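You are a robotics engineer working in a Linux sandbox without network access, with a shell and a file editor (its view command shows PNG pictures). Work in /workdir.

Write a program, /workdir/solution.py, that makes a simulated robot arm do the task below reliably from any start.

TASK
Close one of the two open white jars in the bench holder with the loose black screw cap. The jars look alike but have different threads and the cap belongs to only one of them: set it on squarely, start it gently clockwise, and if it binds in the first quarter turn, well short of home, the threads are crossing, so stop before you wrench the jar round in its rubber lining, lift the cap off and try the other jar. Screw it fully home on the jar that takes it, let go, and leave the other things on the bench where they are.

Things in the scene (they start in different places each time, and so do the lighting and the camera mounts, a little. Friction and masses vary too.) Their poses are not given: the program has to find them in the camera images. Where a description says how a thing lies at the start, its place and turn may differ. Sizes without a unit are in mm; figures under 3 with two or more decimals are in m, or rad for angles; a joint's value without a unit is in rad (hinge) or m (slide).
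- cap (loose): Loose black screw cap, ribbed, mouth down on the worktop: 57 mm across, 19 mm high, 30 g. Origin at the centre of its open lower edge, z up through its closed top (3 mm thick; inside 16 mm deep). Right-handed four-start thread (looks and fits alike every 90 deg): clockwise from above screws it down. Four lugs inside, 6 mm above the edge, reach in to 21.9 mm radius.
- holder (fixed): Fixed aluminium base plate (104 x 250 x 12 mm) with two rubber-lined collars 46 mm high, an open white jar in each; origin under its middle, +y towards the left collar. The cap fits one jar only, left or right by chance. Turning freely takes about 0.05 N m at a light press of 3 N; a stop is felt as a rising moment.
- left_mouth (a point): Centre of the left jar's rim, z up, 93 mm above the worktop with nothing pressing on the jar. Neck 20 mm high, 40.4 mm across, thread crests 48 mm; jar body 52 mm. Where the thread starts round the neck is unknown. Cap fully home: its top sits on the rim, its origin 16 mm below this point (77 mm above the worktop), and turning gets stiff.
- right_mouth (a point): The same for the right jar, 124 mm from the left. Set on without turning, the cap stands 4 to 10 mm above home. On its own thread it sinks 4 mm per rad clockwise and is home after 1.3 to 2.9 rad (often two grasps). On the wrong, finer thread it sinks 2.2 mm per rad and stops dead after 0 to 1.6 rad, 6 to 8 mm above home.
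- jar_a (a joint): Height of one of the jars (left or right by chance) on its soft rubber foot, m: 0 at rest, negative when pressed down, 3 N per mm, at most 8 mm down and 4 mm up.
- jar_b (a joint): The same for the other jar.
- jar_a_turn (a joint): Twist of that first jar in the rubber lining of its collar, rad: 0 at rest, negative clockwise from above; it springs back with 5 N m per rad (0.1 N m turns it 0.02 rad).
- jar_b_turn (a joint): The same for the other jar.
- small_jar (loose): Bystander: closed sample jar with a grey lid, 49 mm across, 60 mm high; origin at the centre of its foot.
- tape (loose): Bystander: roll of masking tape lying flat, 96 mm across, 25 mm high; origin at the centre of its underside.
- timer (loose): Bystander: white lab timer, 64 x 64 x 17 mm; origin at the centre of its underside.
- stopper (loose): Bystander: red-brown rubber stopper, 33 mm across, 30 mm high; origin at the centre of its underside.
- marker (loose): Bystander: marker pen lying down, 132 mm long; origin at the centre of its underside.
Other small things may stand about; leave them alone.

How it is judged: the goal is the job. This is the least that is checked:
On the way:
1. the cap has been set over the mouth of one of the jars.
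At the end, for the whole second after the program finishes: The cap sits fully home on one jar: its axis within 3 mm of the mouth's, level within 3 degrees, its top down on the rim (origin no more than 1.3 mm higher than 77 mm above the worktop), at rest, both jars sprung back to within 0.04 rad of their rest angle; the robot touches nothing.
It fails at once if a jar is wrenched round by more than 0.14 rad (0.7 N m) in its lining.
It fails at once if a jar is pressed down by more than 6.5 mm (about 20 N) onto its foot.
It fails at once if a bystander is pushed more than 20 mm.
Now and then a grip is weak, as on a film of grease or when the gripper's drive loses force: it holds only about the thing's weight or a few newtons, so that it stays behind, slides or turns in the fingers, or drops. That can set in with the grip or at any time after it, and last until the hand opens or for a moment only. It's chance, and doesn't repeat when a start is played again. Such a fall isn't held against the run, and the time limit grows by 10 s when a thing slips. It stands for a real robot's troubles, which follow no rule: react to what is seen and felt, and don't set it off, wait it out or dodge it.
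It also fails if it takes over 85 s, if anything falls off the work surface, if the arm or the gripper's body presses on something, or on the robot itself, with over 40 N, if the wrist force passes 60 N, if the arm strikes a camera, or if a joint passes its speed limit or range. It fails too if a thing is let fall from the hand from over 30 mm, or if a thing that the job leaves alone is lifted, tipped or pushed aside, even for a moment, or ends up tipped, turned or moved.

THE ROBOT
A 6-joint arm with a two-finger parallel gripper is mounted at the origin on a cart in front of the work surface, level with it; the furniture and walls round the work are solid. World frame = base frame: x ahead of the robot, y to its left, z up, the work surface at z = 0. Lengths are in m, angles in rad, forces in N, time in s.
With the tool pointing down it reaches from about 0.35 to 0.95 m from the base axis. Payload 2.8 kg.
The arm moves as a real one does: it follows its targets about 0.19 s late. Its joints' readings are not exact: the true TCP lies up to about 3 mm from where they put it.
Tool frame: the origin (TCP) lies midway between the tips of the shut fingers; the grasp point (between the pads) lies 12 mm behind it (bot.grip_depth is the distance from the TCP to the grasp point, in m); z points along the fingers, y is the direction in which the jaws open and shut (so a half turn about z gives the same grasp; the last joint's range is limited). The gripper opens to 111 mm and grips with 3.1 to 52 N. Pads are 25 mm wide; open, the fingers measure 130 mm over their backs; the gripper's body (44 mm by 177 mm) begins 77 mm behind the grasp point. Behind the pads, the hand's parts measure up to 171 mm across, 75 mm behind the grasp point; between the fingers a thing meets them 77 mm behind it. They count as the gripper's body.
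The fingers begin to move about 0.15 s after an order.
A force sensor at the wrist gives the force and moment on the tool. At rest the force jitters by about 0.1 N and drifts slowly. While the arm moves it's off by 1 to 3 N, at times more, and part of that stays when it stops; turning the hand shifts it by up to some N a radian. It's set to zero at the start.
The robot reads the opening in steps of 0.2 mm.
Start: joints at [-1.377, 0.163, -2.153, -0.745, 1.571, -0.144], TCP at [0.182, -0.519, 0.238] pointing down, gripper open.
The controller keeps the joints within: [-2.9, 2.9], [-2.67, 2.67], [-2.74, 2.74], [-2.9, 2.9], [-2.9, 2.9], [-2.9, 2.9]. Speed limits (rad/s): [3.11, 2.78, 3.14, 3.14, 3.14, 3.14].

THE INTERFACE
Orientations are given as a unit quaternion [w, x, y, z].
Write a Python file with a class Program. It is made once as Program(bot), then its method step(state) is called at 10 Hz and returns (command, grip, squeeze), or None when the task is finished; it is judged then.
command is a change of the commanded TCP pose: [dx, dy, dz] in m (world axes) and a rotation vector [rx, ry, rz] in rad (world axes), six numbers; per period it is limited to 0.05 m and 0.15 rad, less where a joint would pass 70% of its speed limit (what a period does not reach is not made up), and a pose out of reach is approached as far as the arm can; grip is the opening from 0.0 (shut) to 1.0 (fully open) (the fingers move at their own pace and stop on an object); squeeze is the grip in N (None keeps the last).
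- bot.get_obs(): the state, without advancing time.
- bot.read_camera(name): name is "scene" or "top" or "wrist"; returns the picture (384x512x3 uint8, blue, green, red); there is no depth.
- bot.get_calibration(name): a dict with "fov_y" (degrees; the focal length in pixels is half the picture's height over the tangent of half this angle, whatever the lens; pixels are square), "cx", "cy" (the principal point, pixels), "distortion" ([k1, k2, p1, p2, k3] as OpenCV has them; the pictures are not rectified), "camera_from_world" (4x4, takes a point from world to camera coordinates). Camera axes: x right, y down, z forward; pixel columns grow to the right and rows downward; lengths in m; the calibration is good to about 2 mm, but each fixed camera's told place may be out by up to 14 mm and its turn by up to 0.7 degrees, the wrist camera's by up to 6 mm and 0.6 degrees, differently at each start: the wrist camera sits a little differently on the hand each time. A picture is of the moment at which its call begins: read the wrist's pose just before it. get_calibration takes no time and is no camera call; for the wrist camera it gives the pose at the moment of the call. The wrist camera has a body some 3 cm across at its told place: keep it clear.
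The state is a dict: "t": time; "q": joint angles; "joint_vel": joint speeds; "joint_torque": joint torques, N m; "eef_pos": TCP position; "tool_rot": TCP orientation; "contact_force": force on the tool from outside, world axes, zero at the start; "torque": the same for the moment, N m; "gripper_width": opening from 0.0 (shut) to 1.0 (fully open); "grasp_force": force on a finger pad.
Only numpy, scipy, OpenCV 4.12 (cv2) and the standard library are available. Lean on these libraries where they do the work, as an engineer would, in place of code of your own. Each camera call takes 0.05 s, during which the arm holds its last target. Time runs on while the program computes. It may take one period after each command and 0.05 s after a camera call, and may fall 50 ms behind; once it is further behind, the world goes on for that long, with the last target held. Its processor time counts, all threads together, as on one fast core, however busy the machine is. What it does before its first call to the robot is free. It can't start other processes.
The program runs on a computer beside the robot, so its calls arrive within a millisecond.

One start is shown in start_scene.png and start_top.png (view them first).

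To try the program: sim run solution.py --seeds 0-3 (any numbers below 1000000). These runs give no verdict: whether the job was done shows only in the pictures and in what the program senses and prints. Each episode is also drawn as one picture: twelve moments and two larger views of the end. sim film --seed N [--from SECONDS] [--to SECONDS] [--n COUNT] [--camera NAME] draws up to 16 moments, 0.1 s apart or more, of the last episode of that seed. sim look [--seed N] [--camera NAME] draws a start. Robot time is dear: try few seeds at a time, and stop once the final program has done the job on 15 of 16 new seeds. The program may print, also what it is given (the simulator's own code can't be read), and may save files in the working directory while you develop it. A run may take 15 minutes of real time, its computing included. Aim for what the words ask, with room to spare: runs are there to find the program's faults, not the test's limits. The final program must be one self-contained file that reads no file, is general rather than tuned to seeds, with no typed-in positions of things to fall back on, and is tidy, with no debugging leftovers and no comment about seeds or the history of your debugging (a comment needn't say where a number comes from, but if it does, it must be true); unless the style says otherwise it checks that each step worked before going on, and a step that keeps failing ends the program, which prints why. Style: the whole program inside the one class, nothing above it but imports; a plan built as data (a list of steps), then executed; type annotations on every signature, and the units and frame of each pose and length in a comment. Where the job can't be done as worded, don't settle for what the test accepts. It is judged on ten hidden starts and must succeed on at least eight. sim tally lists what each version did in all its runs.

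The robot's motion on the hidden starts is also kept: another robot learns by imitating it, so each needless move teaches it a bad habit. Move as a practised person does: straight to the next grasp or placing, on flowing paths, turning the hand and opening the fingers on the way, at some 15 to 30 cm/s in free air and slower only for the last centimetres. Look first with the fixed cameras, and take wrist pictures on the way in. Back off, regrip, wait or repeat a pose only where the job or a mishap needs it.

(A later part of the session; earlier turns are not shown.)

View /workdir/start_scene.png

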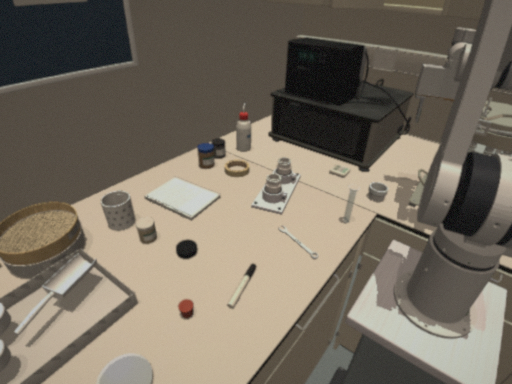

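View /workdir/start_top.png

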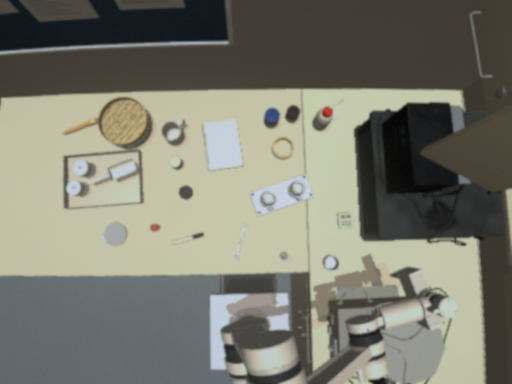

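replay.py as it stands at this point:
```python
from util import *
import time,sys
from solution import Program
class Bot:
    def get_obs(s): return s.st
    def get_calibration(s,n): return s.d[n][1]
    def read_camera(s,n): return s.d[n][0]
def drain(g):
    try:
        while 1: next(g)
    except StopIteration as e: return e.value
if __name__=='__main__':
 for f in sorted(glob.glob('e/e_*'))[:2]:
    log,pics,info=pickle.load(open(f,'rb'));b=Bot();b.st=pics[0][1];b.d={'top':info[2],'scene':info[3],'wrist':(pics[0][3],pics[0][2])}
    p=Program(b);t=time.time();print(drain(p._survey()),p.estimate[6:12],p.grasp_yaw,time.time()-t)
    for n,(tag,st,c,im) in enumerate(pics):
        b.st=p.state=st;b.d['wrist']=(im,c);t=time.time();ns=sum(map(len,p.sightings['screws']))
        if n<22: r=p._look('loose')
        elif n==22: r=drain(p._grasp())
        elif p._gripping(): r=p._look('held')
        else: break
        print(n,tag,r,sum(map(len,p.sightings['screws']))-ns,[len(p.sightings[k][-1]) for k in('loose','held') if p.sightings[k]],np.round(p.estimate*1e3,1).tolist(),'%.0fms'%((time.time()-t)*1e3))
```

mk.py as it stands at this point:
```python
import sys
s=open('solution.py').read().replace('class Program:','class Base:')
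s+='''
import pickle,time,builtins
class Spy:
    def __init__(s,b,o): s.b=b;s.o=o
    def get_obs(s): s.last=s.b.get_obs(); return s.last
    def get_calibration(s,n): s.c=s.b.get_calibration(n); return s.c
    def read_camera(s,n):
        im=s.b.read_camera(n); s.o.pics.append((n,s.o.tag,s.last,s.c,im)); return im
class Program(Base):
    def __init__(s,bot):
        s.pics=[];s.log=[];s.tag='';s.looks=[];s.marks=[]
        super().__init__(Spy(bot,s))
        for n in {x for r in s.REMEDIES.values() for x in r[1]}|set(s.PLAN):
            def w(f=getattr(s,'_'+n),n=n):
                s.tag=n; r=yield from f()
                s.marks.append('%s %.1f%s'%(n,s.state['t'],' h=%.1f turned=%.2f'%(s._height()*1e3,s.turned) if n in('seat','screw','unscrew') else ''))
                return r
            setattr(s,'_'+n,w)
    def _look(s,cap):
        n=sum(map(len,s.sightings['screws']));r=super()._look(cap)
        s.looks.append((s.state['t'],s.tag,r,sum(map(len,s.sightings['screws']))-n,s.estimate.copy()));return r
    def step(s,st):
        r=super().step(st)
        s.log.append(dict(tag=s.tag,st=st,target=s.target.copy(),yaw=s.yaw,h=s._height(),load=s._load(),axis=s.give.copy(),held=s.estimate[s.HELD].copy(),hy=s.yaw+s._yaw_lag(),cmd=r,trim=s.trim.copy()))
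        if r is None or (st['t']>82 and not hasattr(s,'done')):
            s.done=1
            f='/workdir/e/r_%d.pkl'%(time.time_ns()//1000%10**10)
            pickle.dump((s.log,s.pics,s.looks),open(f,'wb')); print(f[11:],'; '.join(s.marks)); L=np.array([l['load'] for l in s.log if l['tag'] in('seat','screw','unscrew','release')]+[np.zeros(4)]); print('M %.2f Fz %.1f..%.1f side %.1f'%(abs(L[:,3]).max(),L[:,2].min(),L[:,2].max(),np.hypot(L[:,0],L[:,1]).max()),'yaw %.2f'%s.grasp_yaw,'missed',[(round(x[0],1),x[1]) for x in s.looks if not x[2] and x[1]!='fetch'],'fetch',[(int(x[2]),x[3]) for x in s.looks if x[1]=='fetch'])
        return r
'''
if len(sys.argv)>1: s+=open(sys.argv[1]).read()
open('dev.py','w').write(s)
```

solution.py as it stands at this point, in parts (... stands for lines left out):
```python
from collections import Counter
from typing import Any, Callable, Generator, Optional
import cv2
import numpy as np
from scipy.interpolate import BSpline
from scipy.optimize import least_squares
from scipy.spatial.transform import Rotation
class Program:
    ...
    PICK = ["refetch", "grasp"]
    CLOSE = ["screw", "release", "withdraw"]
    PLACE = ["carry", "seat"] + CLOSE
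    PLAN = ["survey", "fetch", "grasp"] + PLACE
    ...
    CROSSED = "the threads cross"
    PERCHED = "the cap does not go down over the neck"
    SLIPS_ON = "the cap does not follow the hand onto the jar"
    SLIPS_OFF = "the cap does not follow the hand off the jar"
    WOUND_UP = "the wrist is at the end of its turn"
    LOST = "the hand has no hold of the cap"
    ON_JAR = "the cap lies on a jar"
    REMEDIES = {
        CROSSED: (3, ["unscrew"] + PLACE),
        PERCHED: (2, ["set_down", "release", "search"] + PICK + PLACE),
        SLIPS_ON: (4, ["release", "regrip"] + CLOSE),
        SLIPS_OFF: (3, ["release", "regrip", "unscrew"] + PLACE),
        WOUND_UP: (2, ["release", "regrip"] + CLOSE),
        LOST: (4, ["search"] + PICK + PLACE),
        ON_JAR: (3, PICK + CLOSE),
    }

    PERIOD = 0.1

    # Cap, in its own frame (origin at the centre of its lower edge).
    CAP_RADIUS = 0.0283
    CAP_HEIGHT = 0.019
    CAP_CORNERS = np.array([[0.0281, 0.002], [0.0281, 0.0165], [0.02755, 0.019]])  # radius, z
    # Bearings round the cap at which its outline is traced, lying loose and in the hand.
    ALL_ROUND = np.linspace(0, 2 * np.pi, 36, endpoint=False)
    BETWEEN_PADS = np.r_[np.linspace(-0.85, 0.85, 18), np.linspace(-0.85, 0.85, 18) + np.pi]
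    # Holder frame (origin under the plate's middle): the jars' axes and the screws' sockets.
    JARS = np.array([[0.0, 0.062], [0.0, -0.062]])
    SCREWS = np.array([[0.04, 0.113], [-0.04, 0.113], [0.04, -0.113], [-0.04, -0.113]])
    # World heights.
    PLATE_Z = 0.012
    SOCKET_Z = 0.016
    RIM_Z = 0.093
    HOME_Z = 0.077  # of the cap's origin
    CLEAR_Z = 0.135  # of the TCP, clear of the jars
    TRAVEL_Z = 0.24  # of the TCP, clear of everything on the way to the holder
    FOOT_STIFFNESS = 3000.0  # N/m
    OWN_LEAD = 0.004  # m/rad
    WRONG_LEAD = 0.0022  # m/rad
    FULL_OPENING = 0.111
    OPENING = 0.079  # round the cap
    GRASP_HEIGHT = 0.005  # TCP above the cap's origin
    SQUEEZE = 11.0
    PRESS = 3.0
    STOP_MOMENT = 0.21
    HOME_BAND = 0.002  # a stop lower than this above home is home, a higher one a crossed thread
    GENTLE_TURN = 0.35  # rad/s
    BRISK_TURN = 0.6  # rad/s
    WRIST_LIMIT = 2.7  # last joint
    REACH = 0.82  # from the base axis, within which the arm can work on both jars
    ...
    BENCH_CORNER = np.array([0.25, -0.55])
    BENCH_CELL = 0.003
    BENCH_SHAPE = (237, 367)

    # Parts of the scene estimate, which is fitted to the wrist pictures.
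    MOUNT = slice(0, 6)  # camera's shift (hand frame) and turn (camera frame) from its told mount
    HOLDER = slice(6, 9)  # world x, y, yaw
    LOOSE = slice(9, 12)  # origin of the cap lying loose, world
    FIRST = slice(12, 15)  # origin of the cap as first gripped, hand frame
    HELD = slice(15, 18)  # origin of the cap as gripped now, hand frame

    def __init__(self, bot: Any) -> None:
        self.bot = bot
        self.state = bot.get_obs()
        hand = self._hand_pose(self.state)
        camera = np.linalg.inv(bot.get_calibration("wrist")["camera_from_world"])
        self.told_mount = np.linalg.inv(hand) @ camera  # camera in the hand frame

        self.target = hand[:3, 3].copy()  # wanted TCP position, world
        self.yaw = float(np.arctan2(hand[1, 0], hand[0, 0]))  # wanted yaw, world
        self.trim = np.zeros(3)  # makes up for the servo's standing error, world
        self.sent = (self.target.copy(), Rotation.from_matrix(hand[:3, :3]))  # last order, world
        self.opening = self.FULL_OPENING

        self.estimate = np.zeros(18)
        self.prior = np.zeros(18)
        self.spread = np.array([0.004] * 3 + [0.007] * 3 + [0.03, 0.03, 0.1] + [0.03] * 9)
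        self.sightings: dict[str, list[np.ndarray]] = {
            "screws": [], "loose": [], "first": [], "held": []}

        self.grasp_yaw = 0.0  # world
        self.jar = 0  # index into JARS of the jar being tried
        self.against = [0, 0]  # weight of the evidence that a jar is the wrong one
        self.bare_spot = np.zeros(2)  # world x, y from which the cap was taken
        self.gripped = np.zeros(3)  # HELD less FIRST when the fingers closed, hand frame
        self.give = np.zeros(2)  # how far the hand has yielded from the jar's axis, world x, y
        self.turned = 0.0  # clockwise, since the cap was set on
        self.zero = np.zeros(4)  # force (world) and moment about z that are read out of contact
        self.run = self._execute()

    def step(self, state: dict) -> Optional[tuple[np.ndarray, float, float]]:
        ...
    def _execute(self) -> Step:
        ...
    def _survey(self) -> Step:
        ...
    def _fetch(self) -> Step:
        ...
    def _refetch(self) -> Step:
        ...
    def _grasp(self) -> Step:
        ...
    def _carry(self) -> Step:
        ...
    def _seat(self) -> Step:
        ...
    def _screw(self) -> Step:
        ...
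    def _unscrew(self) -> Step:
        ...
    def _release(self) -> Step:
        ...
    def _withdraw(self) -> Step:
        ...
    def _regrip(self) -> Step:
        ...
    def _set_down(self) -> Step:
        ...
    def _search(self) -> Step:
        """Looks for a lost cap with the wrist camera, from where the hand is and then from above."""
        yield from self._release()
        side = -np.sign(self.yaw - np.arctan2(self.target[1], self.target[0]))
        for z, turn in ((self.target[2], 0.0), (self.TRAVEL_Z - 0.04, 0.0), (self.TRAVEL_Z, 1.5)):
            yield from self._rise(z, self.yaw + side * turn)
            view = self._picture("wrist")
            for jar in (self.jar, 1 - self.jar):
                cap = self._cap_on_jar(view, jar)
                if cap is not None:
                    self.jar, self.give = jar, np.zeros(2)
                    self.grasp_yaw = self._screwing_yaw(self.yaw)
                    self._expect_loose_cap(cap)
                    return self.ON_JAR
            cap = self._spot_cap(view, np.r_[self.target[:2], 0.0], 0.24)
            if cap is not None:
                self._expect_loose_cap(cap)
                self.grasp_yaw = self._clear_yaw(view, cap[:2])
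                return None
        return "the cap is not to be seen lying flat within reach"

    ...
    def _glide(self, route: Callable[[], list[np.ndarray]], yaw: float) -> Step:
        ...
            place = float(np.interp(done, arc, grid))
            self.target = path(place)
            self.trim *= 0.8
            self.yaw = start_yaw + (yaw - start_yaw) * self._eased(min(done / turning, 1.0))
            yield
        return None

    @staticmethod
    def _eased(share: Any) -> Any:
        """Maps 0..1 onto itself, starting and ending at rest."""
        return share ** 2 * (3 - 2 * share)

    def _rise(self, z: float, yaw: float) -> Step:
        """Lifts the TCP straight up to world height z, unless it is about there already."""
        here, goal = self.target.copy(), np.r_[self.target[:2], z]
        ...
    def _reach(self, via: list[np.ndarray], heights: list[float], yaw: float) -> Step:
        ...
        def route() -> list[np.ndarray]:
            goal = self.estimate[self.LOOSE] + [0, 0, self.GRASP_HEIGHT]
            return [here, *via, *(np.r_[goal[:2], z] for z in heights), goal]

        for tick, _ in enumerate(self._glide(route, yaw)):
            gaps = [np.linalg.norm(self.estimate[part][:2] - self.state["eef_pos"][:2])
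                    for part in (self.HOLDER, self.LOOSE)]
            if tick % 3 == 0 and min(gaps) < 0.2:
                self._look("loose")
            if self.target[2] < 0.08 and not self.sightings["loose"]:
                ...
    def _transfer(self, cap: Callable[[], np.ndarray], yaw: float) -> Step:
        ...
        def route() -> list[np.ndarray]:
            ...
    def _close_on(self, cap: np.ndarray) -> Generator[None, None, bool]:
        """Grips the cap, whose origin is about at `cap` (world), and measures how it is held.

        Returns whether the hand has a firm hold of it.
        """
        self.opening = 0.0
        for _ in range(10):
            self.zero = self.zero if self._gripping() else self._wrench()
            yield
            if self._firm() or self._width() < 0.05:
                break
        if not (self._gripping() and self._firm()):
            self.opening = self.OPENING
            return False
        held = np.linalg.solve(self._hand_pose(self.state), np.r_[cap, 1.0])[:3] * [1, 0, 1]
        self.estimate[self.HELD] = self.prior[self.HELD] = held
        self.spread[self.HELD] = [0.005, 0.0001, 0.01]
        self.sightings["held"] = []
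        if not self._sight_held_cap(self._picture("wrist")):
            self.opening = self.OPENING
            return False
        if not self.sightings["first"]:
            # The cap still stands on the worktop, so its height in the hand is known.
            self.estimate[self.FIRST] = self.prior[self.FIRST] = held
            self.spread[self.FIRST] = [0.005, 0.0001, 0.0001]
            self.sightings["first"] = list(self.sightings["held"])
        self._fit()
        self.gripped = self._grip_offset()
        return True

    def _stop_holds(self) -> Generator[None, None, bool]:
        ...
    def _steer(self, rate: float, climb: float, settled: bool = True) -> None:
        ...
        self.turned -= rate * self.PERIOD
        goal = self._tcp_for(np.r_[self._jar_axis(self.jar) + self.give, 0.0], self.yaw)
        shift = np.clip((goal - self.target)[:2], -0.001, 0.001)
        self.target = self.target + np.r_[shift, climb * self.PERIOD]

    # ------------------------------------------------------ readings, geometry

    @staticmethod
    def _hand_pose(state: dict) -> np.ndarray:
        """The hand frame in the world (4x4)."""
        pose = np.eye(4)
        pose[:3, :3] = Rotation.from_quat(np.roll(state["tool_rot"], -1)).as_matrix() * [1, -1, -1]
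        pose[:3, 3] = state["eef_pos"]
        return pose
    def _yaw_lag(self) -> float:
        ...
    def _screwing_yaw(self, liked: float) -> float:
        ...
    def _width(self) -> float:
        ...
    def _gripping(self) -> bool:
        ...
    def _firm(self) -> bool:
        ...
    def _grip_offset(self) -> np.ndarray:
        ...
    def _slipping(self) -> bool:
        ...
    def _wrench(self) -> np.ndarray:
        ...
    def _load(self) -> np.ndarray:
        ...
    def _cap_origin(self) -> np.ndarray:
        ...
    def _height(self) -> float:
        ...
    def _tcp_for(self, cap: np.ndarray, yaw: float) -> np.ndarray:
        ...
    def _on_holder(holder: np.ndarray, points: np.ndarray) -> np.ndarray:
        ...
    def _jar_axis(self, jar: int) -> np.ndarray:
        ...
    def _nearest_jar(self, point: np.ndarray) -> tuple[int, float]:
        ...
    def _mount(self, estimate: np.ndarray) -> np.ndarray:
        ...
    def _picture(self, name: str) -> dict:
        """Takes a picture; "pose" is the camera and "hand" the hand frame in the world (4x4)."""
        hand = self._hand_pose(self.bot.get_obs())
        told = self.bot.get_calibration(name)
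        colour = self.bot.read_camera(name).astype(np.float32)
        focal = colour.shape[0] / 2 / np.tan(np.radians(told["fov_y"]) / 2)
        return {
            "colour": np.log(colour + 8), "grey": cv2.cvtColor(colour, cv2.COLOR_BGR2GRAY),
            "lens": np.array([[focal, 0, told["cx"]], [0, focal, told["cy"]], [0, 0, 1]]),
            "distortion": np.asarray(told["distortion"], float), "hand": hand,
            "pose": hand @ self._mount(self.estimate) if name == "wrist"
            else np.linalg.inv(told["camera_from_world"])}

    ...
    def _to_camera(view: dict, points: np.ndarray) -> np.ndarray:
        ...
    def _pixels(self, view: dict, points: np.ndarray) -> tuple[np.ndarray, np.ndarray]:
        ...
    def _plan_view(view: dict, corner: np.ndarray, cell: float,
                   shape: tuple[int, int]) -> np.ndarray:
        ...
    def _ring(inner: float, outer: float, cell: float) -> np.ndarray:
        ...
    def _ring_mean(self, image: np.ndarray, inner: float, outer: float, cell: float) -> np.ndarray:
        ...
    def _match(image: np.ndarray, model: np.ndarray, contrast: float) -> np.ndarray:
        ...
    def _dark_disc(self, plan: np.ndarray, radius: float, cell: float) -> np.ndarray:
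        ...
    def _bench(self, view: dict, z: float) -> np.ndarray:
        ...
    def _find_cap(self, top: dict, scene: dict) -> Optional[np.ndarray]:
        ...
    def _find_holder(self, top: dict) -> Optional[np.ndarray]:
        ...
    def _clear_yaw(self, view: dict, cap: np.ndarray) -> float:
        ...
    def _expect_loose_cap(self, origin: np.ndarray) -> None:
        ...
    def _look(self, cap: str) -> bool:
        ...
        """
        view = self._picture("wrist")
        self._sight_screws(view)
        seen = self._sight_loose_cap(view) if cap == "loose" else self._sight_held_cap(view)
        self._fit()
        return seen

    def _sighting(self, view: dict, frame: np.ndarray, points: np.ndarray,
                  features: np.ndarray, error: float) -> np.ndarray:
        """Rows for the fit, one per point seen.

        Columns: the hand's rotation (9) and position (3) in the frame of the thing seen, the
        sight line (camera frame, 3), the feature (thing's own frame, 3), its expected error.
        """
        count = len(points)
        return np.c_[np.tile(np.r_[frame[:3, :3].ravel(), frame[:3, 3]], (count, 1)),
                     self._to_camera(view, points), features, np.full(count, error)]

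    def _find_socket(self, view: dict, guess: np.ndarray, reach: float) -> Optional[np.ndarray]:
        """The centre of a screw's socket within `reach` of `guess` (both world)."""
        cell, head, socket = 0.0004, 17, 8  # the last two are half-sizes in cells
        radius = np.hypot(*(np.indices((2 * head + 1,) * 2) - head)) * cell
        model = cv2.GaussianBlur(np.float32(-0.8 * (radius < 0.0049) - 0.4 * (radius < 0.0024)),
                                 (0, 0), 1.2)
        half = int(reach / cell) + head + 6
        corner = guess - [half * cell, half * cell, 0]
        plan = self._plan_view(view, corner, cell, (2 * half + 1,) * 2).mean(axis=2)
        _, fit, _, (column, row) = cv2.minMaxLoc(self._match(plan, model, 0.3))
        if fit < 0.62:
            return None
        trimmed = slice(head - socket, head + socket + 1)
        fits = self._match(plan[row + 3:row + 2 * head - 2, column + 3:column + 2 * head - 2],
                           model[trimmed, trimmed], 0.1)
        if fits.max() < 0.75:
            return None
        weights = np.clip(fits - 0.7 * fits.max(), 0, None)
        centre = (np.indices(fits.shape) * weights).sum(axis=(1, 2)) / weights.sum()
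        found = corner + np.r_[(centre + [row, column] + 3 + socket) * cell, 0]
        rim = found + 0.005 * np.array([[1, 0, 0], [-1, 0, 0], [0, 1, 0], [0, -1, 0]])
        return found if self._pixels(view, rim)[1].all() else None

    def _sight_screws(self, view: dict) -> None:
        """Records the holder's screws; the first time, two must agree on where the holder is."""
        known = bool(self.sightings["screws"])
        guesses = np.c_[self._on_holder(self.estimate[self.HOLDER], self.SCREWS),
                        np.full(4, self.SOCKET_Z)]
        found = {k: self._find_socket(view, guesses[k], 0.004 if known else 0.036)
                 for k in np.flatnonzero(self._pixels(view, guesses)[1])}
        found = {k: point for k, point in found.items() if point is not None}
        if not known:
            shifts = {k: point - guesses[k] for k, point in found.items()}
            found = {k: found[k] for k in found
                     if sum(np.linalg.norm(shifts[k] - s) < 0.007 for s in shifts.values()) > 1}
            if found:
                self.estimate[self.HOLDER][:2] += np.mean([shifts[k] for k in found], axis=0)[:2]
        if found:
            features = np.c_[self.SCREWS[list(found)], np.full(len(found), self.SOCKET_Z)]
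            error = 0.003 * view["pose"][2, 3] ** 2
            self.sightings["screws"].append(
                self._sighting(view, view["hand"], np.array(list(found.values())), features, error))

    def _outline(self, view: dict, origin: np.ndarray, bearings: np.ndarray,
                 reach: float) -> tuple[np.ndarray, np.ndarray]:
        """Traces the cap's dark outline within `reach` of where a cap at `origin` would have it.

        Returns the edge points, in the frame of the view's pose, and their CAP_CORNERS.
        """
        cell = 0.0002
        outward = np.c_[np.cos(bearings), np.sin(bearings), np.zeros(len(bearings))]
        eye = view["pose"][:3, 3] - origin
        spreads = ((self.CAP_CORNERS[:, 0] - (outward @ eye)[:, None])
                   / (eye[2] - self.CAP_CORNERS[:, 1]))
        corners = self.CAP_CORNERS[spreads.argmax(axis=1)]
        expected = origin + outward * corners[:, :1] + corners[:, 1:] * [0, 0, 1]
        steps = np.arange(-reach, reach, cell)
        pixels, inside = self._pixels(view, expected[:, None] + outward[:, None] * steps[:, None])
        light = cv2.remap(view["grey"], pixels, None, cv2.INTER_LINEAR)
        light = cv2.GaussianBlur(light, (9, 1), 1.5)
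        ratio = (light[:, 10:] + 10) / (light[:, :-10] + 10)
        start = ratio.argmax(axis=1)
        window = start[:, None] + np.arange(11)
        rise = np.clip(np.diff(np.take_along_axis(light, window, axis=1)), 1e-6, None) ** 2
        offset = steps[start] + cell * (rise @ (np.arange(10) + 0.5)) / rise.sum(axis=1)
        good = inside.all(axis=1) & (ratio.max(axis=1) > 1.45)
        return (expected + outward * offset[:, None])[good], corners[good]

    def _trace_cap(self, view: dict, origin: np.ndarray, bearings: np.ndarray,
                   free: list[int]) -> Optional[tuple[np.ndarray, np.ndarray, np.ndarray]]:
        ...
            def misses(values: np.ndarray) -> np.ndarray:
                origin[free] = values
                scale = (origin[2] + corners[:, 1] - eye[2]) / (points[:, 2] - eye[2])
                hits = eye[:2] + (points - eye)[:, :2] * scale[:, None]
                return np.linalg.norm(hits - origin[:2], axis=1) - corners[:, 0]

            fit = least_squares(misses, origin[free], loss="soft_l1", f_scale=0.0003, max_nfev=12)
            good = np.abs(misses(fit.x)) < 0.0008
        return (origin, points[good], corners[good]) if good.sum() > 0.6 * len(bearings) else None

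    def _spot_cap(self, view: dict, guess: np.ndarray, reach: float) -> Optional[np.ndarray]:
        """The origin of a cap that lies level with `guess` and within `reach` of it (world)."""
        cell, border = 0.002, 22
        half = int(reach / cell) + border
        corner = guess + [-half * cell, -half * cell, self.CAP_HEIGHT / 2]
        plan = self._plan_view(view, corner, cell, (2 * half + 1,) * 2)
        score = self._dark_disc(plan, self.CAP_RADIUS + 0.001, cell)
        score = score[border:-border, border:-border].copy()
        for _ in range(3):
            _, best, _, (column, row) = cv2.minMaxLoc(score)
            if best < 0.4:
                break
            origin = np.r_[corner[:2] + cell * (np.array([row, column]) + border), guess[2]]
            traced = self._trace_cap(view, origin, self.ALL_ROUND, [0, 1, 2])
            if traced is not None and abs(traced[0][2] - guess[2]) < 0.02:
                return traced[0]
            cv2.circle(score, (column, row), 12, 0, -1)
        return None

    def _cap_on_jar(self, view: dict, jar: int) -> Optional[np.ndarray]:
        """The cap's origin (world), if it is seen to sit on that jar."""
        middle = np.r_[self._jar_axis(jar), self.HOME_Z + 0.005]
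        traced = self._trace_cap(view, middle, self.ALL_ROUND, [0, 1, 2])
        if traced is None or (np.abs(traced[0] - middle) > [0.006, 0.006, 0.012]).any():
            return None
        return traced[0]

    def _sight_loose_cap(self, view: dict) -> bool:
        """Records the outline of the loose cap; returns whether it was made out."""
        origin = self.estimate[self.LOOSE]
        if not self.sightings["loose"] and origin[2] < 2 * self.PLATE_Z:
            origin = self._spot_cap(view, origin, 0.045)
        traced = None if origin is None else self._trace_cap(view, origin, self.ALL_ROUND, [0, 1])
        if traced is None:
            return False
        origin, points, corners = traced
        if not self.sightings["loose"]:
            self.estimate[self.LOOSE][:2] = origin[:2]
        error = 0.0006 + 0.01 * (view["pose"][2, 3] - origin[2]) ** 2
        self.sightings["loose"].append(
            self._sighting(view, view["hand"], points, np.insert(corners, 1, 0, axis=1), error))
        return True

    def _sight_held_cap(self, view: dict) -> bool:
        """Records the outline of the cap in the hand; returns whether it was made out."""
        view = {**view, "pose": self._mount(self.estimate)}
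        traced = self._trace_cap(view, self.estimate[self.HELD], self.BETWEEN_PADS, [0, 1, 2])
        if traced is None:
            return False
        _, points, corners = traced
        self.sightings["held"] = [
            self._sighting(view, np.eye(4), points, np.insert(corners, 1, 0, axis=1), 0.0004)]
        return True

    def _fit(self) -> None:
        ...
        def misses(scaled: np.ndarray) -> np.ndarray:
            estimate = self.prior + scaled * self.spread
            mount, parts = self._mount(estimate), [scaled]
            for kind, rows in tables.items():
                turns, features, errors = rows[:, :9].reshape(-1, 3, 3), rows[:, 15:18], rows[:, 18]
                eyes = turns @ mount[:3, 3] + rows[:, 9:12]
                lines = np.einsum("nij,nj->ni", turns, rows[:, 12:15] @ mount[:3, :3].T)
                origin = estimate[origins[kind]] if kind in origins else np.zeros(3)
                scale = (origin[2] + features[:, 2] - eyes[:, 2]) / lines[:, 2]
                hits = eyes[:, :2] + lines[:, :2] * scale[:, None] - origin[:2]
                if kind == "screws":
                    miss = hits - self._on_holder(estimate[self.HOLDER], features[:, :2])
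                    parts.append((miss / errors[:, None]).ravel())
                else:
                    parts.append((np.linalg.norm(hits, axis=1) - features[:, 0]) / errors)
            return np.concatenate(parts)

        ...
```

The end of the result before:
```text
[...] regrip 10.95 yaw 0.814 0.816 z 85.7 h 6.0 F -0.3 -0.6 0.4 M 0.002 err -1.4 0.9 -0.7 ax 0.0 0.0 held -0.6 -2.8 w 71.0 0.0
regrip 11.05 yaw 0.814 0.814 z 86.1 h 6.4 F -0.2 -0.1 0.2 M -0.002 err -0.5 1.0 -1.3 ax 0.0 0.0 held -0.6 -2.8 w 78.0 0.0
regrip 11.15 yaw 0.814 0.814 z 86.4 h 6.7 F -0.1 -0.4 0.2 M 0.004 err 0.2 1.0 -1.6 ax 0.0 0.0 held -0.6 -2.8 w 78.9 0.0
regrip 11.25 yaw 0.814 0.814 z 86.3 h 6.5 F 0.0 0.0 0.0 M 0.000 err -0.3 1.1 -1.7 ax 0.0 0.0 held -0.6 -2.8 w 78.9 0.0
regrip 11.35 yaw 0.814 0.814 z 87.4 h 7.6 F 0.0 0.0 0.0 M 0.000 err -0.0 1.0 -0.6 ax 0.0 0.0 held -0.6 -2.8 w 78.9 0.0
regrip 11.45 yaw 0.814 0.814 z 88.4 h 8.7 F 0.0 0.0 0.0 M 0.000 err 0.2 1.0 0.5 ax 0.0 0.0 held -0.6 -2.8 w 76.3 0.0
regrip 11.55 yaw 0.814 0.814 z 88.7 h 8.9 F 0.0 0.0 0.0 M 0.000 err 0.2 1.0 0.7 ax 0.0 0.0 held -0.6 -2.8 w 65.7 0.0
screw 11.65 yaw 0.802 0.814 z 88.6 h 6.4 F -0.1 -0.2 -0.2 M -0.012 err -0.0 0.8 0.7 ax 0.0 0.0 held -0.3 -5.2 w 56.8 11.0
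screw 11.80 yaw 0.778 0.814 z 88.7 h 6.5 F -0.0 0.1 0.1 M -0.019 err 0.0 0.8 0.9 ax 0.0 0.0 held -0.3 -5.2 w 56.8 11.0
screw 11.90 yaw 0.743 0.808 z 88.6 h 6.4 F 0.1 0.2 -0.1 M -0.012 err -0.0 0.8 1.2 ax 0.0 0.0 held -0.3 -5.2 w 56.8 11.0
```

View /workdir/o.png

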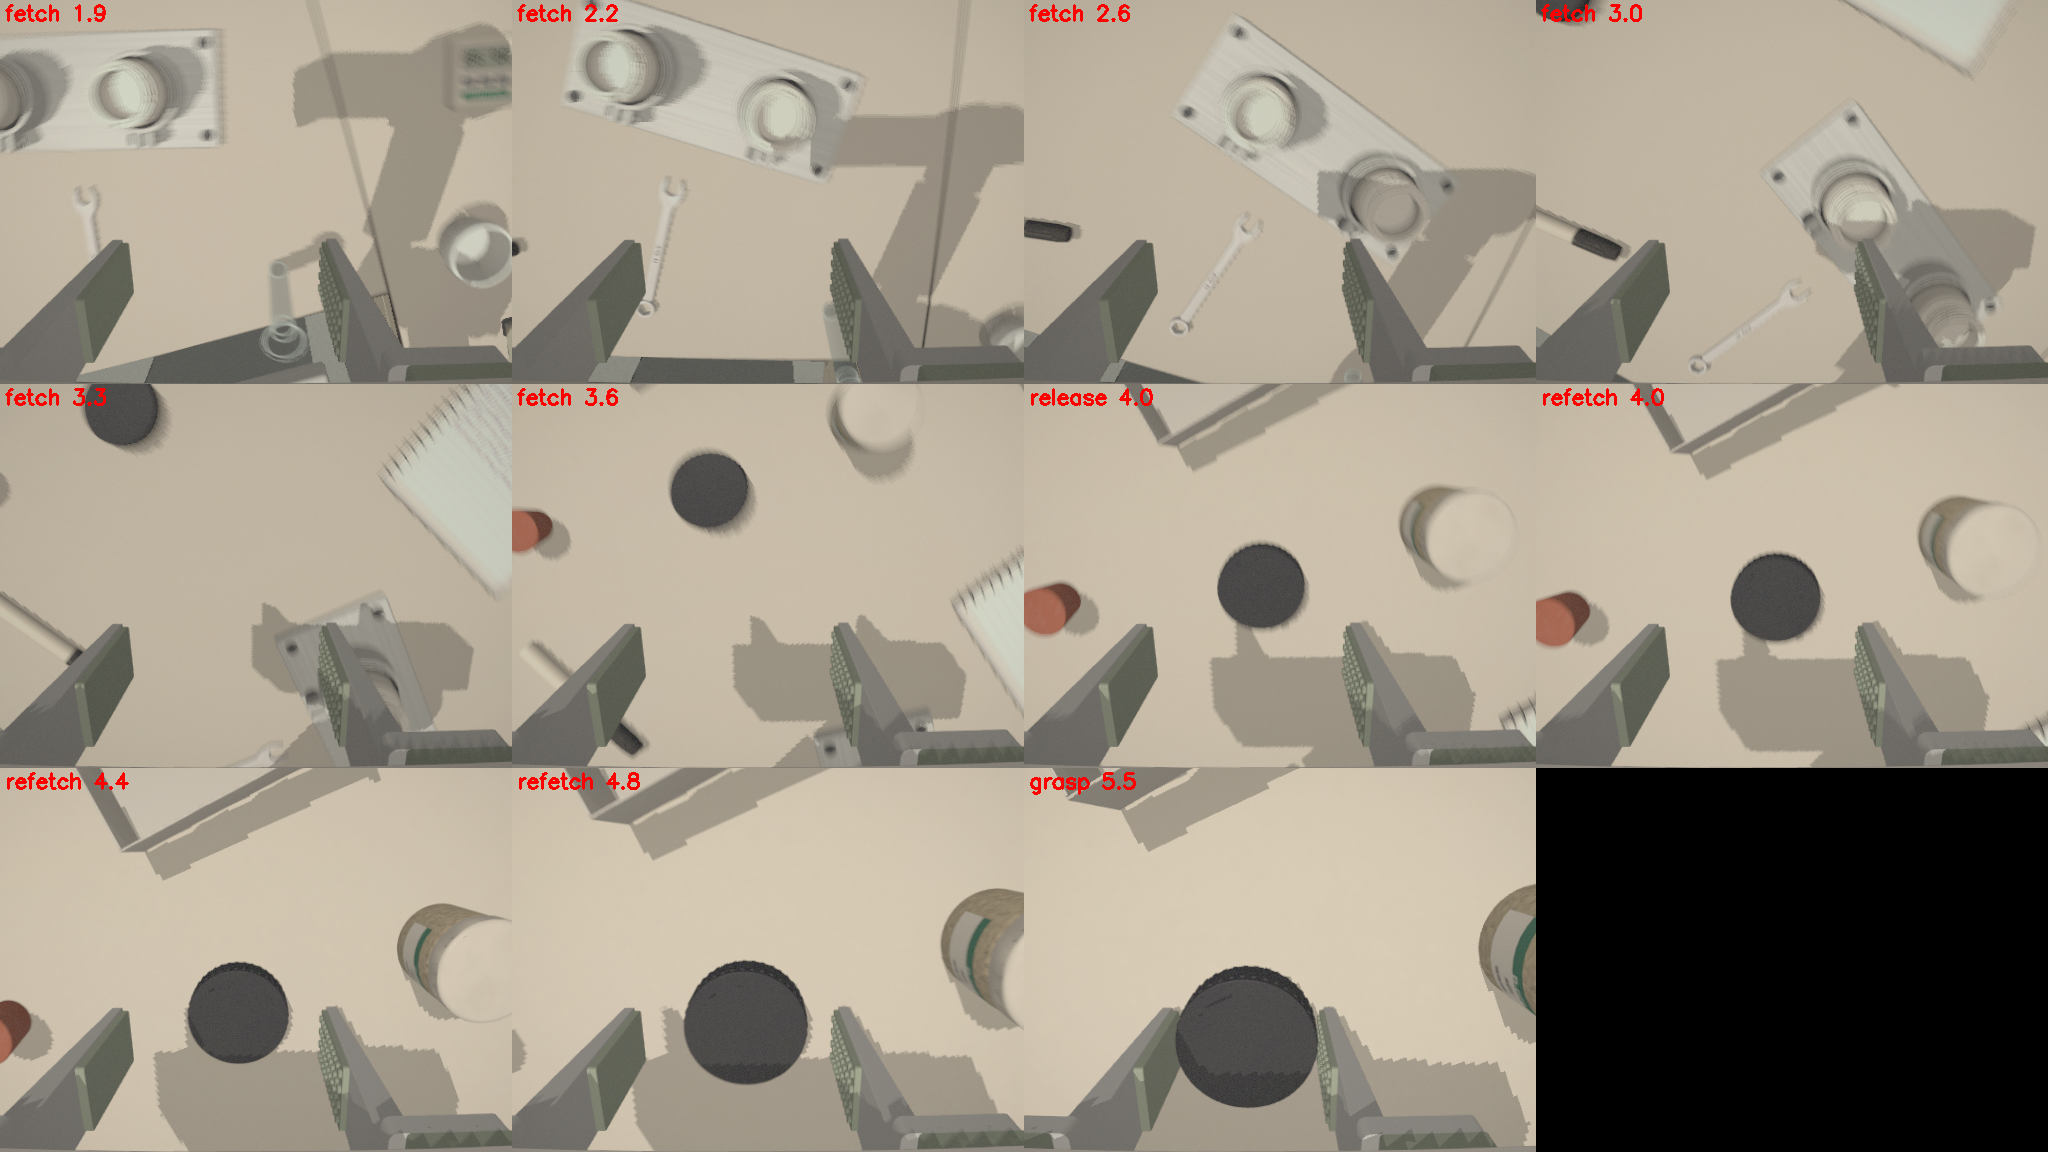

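```bash
cd /workdir; cat > v2.py <<'E'
from replay import *
from scipy.interpolate import CubicSpline
from scipy.optimize import least_squares
for f in sorted(glob.glob('e/r_9*')):
    log,pics,looks=pickle.load(open(f,'rb'));b=Bot()
    ts=np.array([l['st']['t'] for l in log]);H=np.array([Program._hand_pose(l['st']) for l in log]);cs=CubicSpline(ts,H)
    W=[p for p in pics if p[0]=='wrist'];n,tag,st,c,im=W[0];b.st=st;b.d={'wrist':(im,c)};p=Program(b);p.estimate=looks[-1][4].copy();p.sightings['screws']=[np.zeros((0,19))];O=[]
    for n,tag,st,c,im in W:
        b.st=st;b.d={'wrist':(im,c)};v=p._picture('wrist');k=len(p.sightings['screws']);p._sight_screws(v)
        if len(p.sightings['screws'])>k: O+=[(v['hand'],cs(st['t'],1),r[12:15],r[15:18],r[18],tag) for r in p.sightings['screws'][-1]]
    def fun(x,use,raw=0):
        e=p.estimate.copy();e[:9]=x[:9];M=p._mount(e);r=[]
        for h,dh,ray,ft,er,_ in O:
            T=(h+use*x[9]*dh)@M;d=T[:3,:3]@ray;r.append(((T[:3,3]+d*(ft[2]-T[2,3])/d[2])[:2]-p._on_holder(x[6:9],ft[:2]))/(.001 if raw else er))
        return np.array(r) if raw else np.r_[np.ravel(r),x[:3]/.004,x[3:6]/.007,x[9]/.03]
    for use in(0,1):
        s=least_squares(fun,np.r_[p.estimate[:9],0],args=(use,),loss='soft_l1',x_scale=.001)
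        r=np.linalg.norm(fun(s.x,use,1),axis=1);fe=np.array([o[5]=='fetch' for o in O])
        print(f[4:10],use,np.round(s.x*1e3,1),'cost %.0f rms fetch %.2f rest %.2f'%(s.cost,np.sqrt((r[fe]**2).mean()),np.sqrt((r[~fe]**2).mean())))
E
OMP_NUM_THREADS=1 python3 v2.py
```

```text
901129 0 [ -3.7   1.   -3.4   5.8   2.8  -3.8 548.1 -69.9 144.6   0. ] cost 104 rms fetch 1.65 rest 0.52
901129 1 [ -3.7   1.   -3.4   5.8   2.9  -3.7 548.1 -69.9 144.6   0.1] cost 104 rms fetch 1.66 rest 0.52
904669 0 [ -3.3  -0.3   3.2   2.4  -4.2   1.9 572.7 -36.7 274.9   0. ] cost 110 rms fetch 0.69 rest 0.53
904669 1 [ -3.4  -0.4   3.2   2.8  -4.5   1.5 572.7 -36.7 275.1  -0.8] cost 108 rms fetch 0.68 rest 0.52
907765 0 [  -1.2    0.8   -5.2    1.2   -5.7   -0.7  536.  -133.7  -78.4    0. ] cost 47 rms fetch 0.74 rest 0.51
907765 1 [  -1.2    0.8   -5.2    1.2   -5.5   -0.5  536.  -133.7  -78.6    0.4] cost 46 rms fetch 0.72 rest 0.51
908963 0 [   2.2    0.5   -1.1   -0.5   -6.6   -8.4  595.3 -140.2  -63.6    0. ] cost 195 rms fetch 1.56 rest 0.55
908963 1 [   2.4    0.2   -0.8   -1.1   -8.3   -9.8  595.2 -140.1  -62.2   -4.1] cost 155 rms fetch 0.75 rest 0.51
911817 0 [ -3.3  -4.6  -1.5   7.9 -14.4   3.5 566.8 -40.7  35.6   0. ] cost 193 rms fetch 0.87 rest 0.74
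911817 1 [ -3.3  -4.6  -1.5   7.8 -14.4   3.6 566.8 -40.7  35.5   0.3] cost 192 rms fetch 0.87 rest 0.74
959909 0 [   1.    -1.3    2.1   -4.1   -6.7   -2.2  543.7 -269.8  157.1    0. ] cost 32 rms fetch 0.64 rest 0.33
959909 1 [   1.    -1.3    2.1   -4.2   -6.9   -2.3  543.7 -269.8  157.2   -0.3] cost 32 rms fetch 0.64 rest 0.33
960990 0 [   0.4    2.6   -1.9  -12.5   -4.1    8.8  515.5  -28.8 -303.9    0. ] cost 178 rms fetch 2.14 rest 1.16
960990 1 [  -1.1    0.8   -1.9   -5.3  -12.4    1.   515.9  -28.7 -295.8  -11. ] cost 62 rms fetch 1.18 rest 0.39
961105 0 [  -7.    -1.2   -1.6   -1.8  -13.    -7.   577.5 -124.6   46.8    0. ] cost 115 rms fetch 0.81 rest 0.51
961105 1 [  -7.    -1.2   -1.6   -1.8  -12.9   -6.9  577.5 -124.6   46.8    0.1] cost 115 rms fetch 0.81 rest 0.51
961750 0 [ -3.6  -0.7   4.4  -9.1  -3.   -4.7 521.6 -61.6   6.9   0. ] cost 103 rms fetch 0.99 rest 0.50
961750 1 [ -3.7  -0.7   4.4  -8.7  -3.   -4.8 521.6 -61.5   7.1  -0.5] cost 102 rms fetch 1.00 rest 0.50
964971 0 [  -4.2   -0.8    4.3   -1.8   -9.    -4.5  509.2  -96.1 -349.3    0. ] cost 97 rms fetch 0.75 rest 0.46
964971 1 [  -4.2   -0.8    4.3   -1.7   -9.2   -4.8  509.2  -96.1 -349.1   -0.3] cost 97 rms fetch 0.76 rest 0.46
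965756 0 [ -5.7  -2.7  -1.6  -8.6  -0.5  -5.3 510.5 -75.9 262.2   0. ] cost 265 rms fetch 2.51 rest 0.81
965756 1 [ -5.7  -3.7  -0.9  -8.6  -4.9 -11.4 510.3 -75.9 267.   -9.3] cost 128 rms fetch 0.81 rest 0.49
```

```bash
cd /workdir; python3 - <<'E'
s=open('solution.py').read()
def rep(a,b):
    global s
    assert s.count(a)==1,a
    s=s.replace(a,b)
def between(a,b,new):
    global s
    i=s.index(a);j=s.index(b,i);s=s[:i]+new+s[j:]
rep('''gripped now, hand frame
''','''gripped now, hand frame
    SMEAR = 18  # how long before the call the middle of the wrist camera's exposure lies
''')
between('        self.estimate = np.zeros(18)','        self.sightings:','''        self.prior = np.r_[np.zeros(18), 0.003]
        self.spread = np.r_[[0.004] * 3, [0.007] * 3, 0.03, 0.03, 0.1, [0.03] * 9, 0.006]
        self.estimate = self.prior.copy()
''')
between('        """Takes a picture;','    @staticmethod\n    def _to_camera','''        """Takes a picture.

        "pose" is the camera and "hand" the hand frame in the world (4x4); "motion" is the
        rate of change of "hand".
        """
        before, told = self.bot.get_obs(), self.bot.get_calibration(name)
        colour = self.bot.read_camera(name).astype(np.float32)
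        after, hand = self.bot.get_obs(), self._hand_pose(before)
        motion = (self._hand_pose(after) - hand) / max(after["t"] - before["t"], 0.05)
        focal = colour.shape[0] / 2 / np.tan(np.radians(told["fov_y"]) / 2)
        if name == "wrist":
            pose = (hand - self.estimate[self.SMEAR] * motion) @ self._mount(self.estimate)
        else:
            pose = np.linalg.inv(told["camera_from_world"])
        return {"colour": np.log(colour + 8), "grey": cv2.cvtColor(colour, cv2.COLOR_BGR2GRAY),
                "lens": np.array([[focal, 0, told["cx"]], [0, focal, told["cy"]], [0, 0, 1]]),
                "distortion": np.asarray(told["distortion"], float),
                "pose": pose, "hand": hand, "motion": motion}

''')
between('    def _sighting','    def _find_socket','''    def _sighting(self, view: dict, points: np.ndarray, features: np.ndarray,
                  error: float) -> np.ndarray:
        """Rows for the fit, one per point seen.

        Columns: the view's "hand" (12) and "motion" (12), the sight line (camera frame, 3), the
        feature (its thing's own frame, 3) and the expected error, which grows with motion blur.
        """
        poses = np.r_[view["hand"][:3].ravel(), view["motion"][:3].ravel()]
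        error += 0.002 * np.linalg.norm(view["motion"][:3, 3])
        return np.c_[np.tile(poses, (len(points), 1)), self._to_camera(view, points), features,
                     np.full(len(points), error)]

''')
rep('''            self.sightings["screws"].append(
                self._sighting(view, view["hand"], np.array(list(found.values())), features, error))
''','''            points = np.array(list(found.values()))
            self.sightings["screws"].append(self._sighting(view, points, features, error))
''')
rep('''        self.sightings["loose"].append(
            self._sighting(view, view["hand"], points, np.insert(corners, 1, 0, axis=1), error))
''','''        self.sightings["loose"].append(self._sighting(view, points, corners, error))
''')
rep('''        self.sightings["held"] = [
            self._sighting(view, np.eye(4), points, np.insert(corners, 1, 0, axis=1), 0.0004)]
''','''        self.sightings["held"] = [self._sighting(view, points, corners, 0.0004)]
''')
rep('view = {**view, "pose": self._mount(self.estimate)}','view = {**view, "pose": self._mount(self.estimate), "hand": np.eye(4),\n                "motion": np.zeros((4, 4))}')
rep('''    CAP_CORNERS = np.array([[0.0281, 0.002], [0.0281, 0.0165], [0.02755, 0.019]])  # radius, z
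''','''    # The corners of its profile that can form its outline: both ends of a rib, and the top edge.
    CAP_CORNERS = np.array([[0.0281, 0, 0.002], [0.0281, 0, 0.0165], [0.02755, 0, 0.019]])
''')
rep('(eye[2] - self.CAP_CORNERS[:, 1])','(eye[2] - self.CAP_CORNERS[:, 2])')
rep('corners[:, 1:] * [0, 0, 1]','corners * [0, 0, 1]')
rep('origin[2] + corners[:, 1] - eye[2]','origin[2] + corners[:, 2] - eye[2]')
between('                turns, features, errors =','                origin = estimate[origins','''                hands = (rows[:, :12] - estimate[self.SMEAR] * rows[:, 12:24]).reshape(-1, 3, 4)
                features, errors = rows[:, 27:30], rows[:, 30]
                eyes = hands @ mount[:, 3]
                lines = np.einsum("nij,nj->ni", hands[:, :, :3], rows[:, 24:27] @ mount[:3, :3].T)
''')
between('    def _spot_cap','    def _cap_on_jar','''    def _dark_spots(self, view: dict, guess: np.ndarray,
                    reach: float) -> list[tuple[float, np.ndarray]]:
        """Score and origin of the likeliest caps level with `guess` and within `reach` (world)."""
        cell, border = 0.002, 22
        half = int(reach / cell) + border
        corner = guess + [-half * cell, -half * cell, self.CAP_HEIGHT / 2]
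        plan = self._plan_view(view, corner, cell, (2 * half + 1,) * 2)
        score = self._dark_disc(plan, self.CAP_RADIUS + 0.001, cell)
        score = score[border:-border, border:-border].copy()
        spots = []
        for _ in range(4):
            _, best, _, (column, row) = cv2.minMaxLoc(score)
            place = corner[:2] + cell * (np.array([row, column]) + border)
            spots.append((best, np.r_[place, guess[2]]))
            cv2.circle(score, (column, row), 12, 0, -1)
        return spots

    def _cap_on_bench(self, view: dict) -> Optional[np.ndarray]:
        """The cap's origin (world), if it is seen lying flat on the worktop or the holder's plate."""
        for score, spot in self._dark_spots(view, np.r_[self.target[:2], 0.0], 0.24):
            traced = self._trace_cap(view, spot, self.ALL_ROUND, [0, 1, 2]) if score > 0.4 else None
            if traced is not None and abs(traced[0][2]) < 2 * self.PLATE_Z:
                return traced[0]
        return None

''')
rep('self._spot_cap(view, np.r_[self.target[:2], 0.0], 0.24)','self._cap_on_bench(view)')
between('        origin = self.estimate[self.LOOSE]\n        if not self.sightings["loose"] and','        error = 0.0006','''        origin = self.estimate[self.LOOSE]
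        if not self.sightings["loose"] and origin[2] < 2 * self.PLATE_Z:
            score, spot = self._dark_spots(view, origin, 0.045)[0]
            if score > 0.75 and self._pixels(view, spot + 0.03 * np.r_[np.eye(3), -np.eye(3)])[1].all():
                self.estimate[self.LOOSE] = self.prior[self.LOOSE] = spot
        traced = self._trace_cap(view, origin, self.ALL_ROUND, [0, 1])
        if traced is None:
            return False
        _, points, corners = traced
''')
rep('if self.target[2] < 0.08 and not','if self.target[2] < 0.04 and not')
open('solution.py','w').write(s)
m=open('mk.py').read().replace("def get_obs(s): s.last=s.b.get_obs(); return s.last","def get_obs(s): s.last=s.b.get_obs(); return s.last")
open('mk.py','w').write(m)
E
cat > inj.py <<'E'

class Program(Program):
    def step(s,st):
        r=super().step(st)
        if r is not None and s.tag=='carry' and not hasattr(s,'t_inj') and st['eef_pos'][2]>ZI and np.linalg.norm(st['eef_pos'][:2]-s.bare_spot)>DI: s.t_inj=st['t']
        if r is not None and hasattr(s,'t_inj') and st['t']<s.t_inj+.05: return r[0],.62,r[2]
        return r
ZI=.09;DI=.03
E
python3 mk.py inj.py; cp dev.py dev_drop.py; python3 mk.py; sim run dev.py --seeds 112-112 | grep -v drawn; sim run dev_drop.py --seeds 20-23 | grep -v drawn
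```

```text
seed 112: ran (18.82 s, 0.07 s of it while the program computed)
  peaks (forces smoothed over 0.04 s; joint_speed as a share of its limit): {'wrist_N': 5.93, 'joint_speed': 0.24}
  printed:
    At 4.2 s, step 'fetch': the hand has no hold of the cap.
    The cap is home on the left jar.
    r_9789466847.pkl survey 0.0; fetch 4.2; release 4.3; search 4.3; refetch 5.1; grasp 5.5; carry 8.1; seat 9.6 h=9.5 turned=0.00; screw 16.2 h=-1.3 turned=2.65; release 16.6; withdraw 17.5
    M 0.31 Fz -0.5..6.5 side 1.7 yaw 1.45 missed [] fetch [(0, 2), (0, 3), (0, 4), (0, 3), (0, 2), (0, 2), (0, 0)]
1 run
seed 20: ran (18.65 s, 0.05 s of it while the program computed)
  peaks (forces smoothed over 0.04 s; joint_speed as a share of its limit): {'wrist_N': 6.68, 'joint_speed': 0.3}
  printed:
    At 6.2 s, step 'carry': the hand has no hold of the cap.
    The cap is home on the left jar.
    r_9836885150.pkl survey 0.0; fetch 4.7; grasp 5.0; carry 6.2; release 6.2; search 6.2; refetch 7.8; grasp 8.2; carry 10.2; seat 12.5 h=3.7 turned=0.00; screw 16.1 h=-0.6 turned=1.38; release 16.4; withdraw 17.3
    M 0.34 Fz -0.5..7.0 side 2.1 yaw 0.92 missed [(6.2, 'refetch')] fetch [(0, 2), (0, 3), (0, 4), (1, 2), (1, 2), (1, 0), (1, 0), (1, 0)]
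seed 21: ran (20.05 s, 0.2 s of it while the program computed)
  peaks (forces smoothed over 0.04 s; joint_speed as a share of its limit): {'wrist_N': 5.8, 'joint_speed': 0.28}
  printed:
    At 6.3 s, step 'carry': the hand has no hold of the cap.
    The cap is home on the left jar.
    r_9836685978.pkl survey 0.0; fetch 4.8; grasp 5.2; carry 6.3; release 6.4; search 6.4; refetch 8.0; grasp 8.4; carry 10.5; seat 12.5 h=5.8 turned=0.00; screw 17.4 h=-1.0 turned=1.80; release 17.7; withdraw 18.6
    M 0.34 Fz -0.2..6.4 side 2.1 yaw 0.87 missed [(6.4, 'refetch')] fetch [(0, 2), (0, 3), (0, 3), (0, 2), (1, 1), (1, 0), (1, 0), (1, 0)]
seed 22: ran (43.3 s, 0.05 s of it while the program computed)
  peaks (forces smoothed over 0.04 s; joint_speed as a share of its limit): {'wrist_N': 9.49, 'joint_speed': 0.35}
  printed:
    At 6.1 s, step 'carry': the hand has no hold of the cap.
    At 13.8 s, step 'screw': the threads cross.
    At 19.6 s, step 'screw': the threads cross.
    At 23.9 s, step 'screw': the cap does not follow the hand onto the jar.
    At 28.2 s, step 'screw': the threads cross.
    The cap is home on the left jar.
    r_9903157521.pkl survey 0.0; fetch 4.6; grasp 5.0; carry 6.1; release 6.2; search 6.2; refetch 7.7; grasp 8.1; carry 9.9; seat 11.5 h=9.6 turned=0.00; screw 13.8 h=7.4 turned=0.55; unscrew 15.2 h=13.5 turned=-0.08; carry 16.8; seat 18.4 h=10.2 turned=0.00; screw 19.6 h=8.5 turned=0.23; unscrew 20.6 h=13.1 turned=-0.04; carry 22.0; seat 23.6 h=8.9 turned=0.00; screw 23.9 h=8.0 turned=0.07; release 24.3; regrip 25.9; screw 28.2 h=4.2 turned=0.62; unscrew 30.1 h=15.7 turned=-0.01; carry 31.7; seat 33.6 h=7.6 turned=0.00; screw 40.6 h=-2.3 turned=2.74; release 41.0; withdraw 41.9
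    M 0.34 Fz -2.1..8.2 side 9.3 yaw 1.02 missed [(6.2, 'refetch')] fetch [(0, 0), (0, 3), (0, 4), (1, 3), (1, 2), (1, 1), (1, 0), (1, 0)]
seed 23: ran (29.89 s, 0.14 s of it while the program computed)
  peaks (forces smoothed over 0.04 s; joint_speed as a share of its limit): {'wrist_N': 8.59, 'joint_speed': 0.31}
  printed:
    At 6.5 s, step 'carry': the hand has no hold of the cap.
    At 15.8 s, step 'screw': the threads cross.
    The cap is home on the right jar.
    r_9858079877.pkl survey 0.0; fetch 4.8; grasp 5.2; carry 6.5; release 6.9; search 6.9; refetch 8.6; grasp 9.0; carry 11.0; seat 12.7 h=7.9 turned=0.00; screw 15.8 h=5.5 turned=0.79; unscrew 17.7 h=12.0 turned=-0.02; carry 19.3; seat 21.2 h=6.4 turned=0.00; screw 27.2 h=-1.4 turned=2.26; release 27.6; withdraw 28.5
    M 0.30 Fz -2.1..7.2 side 7.4 yaw 1.52 missed [] fetch [(0, 0), (0, 4), (0, 4), (0, 3), (1, 2), (1, 0), (1, 0), (1, 0)]
4 run
```

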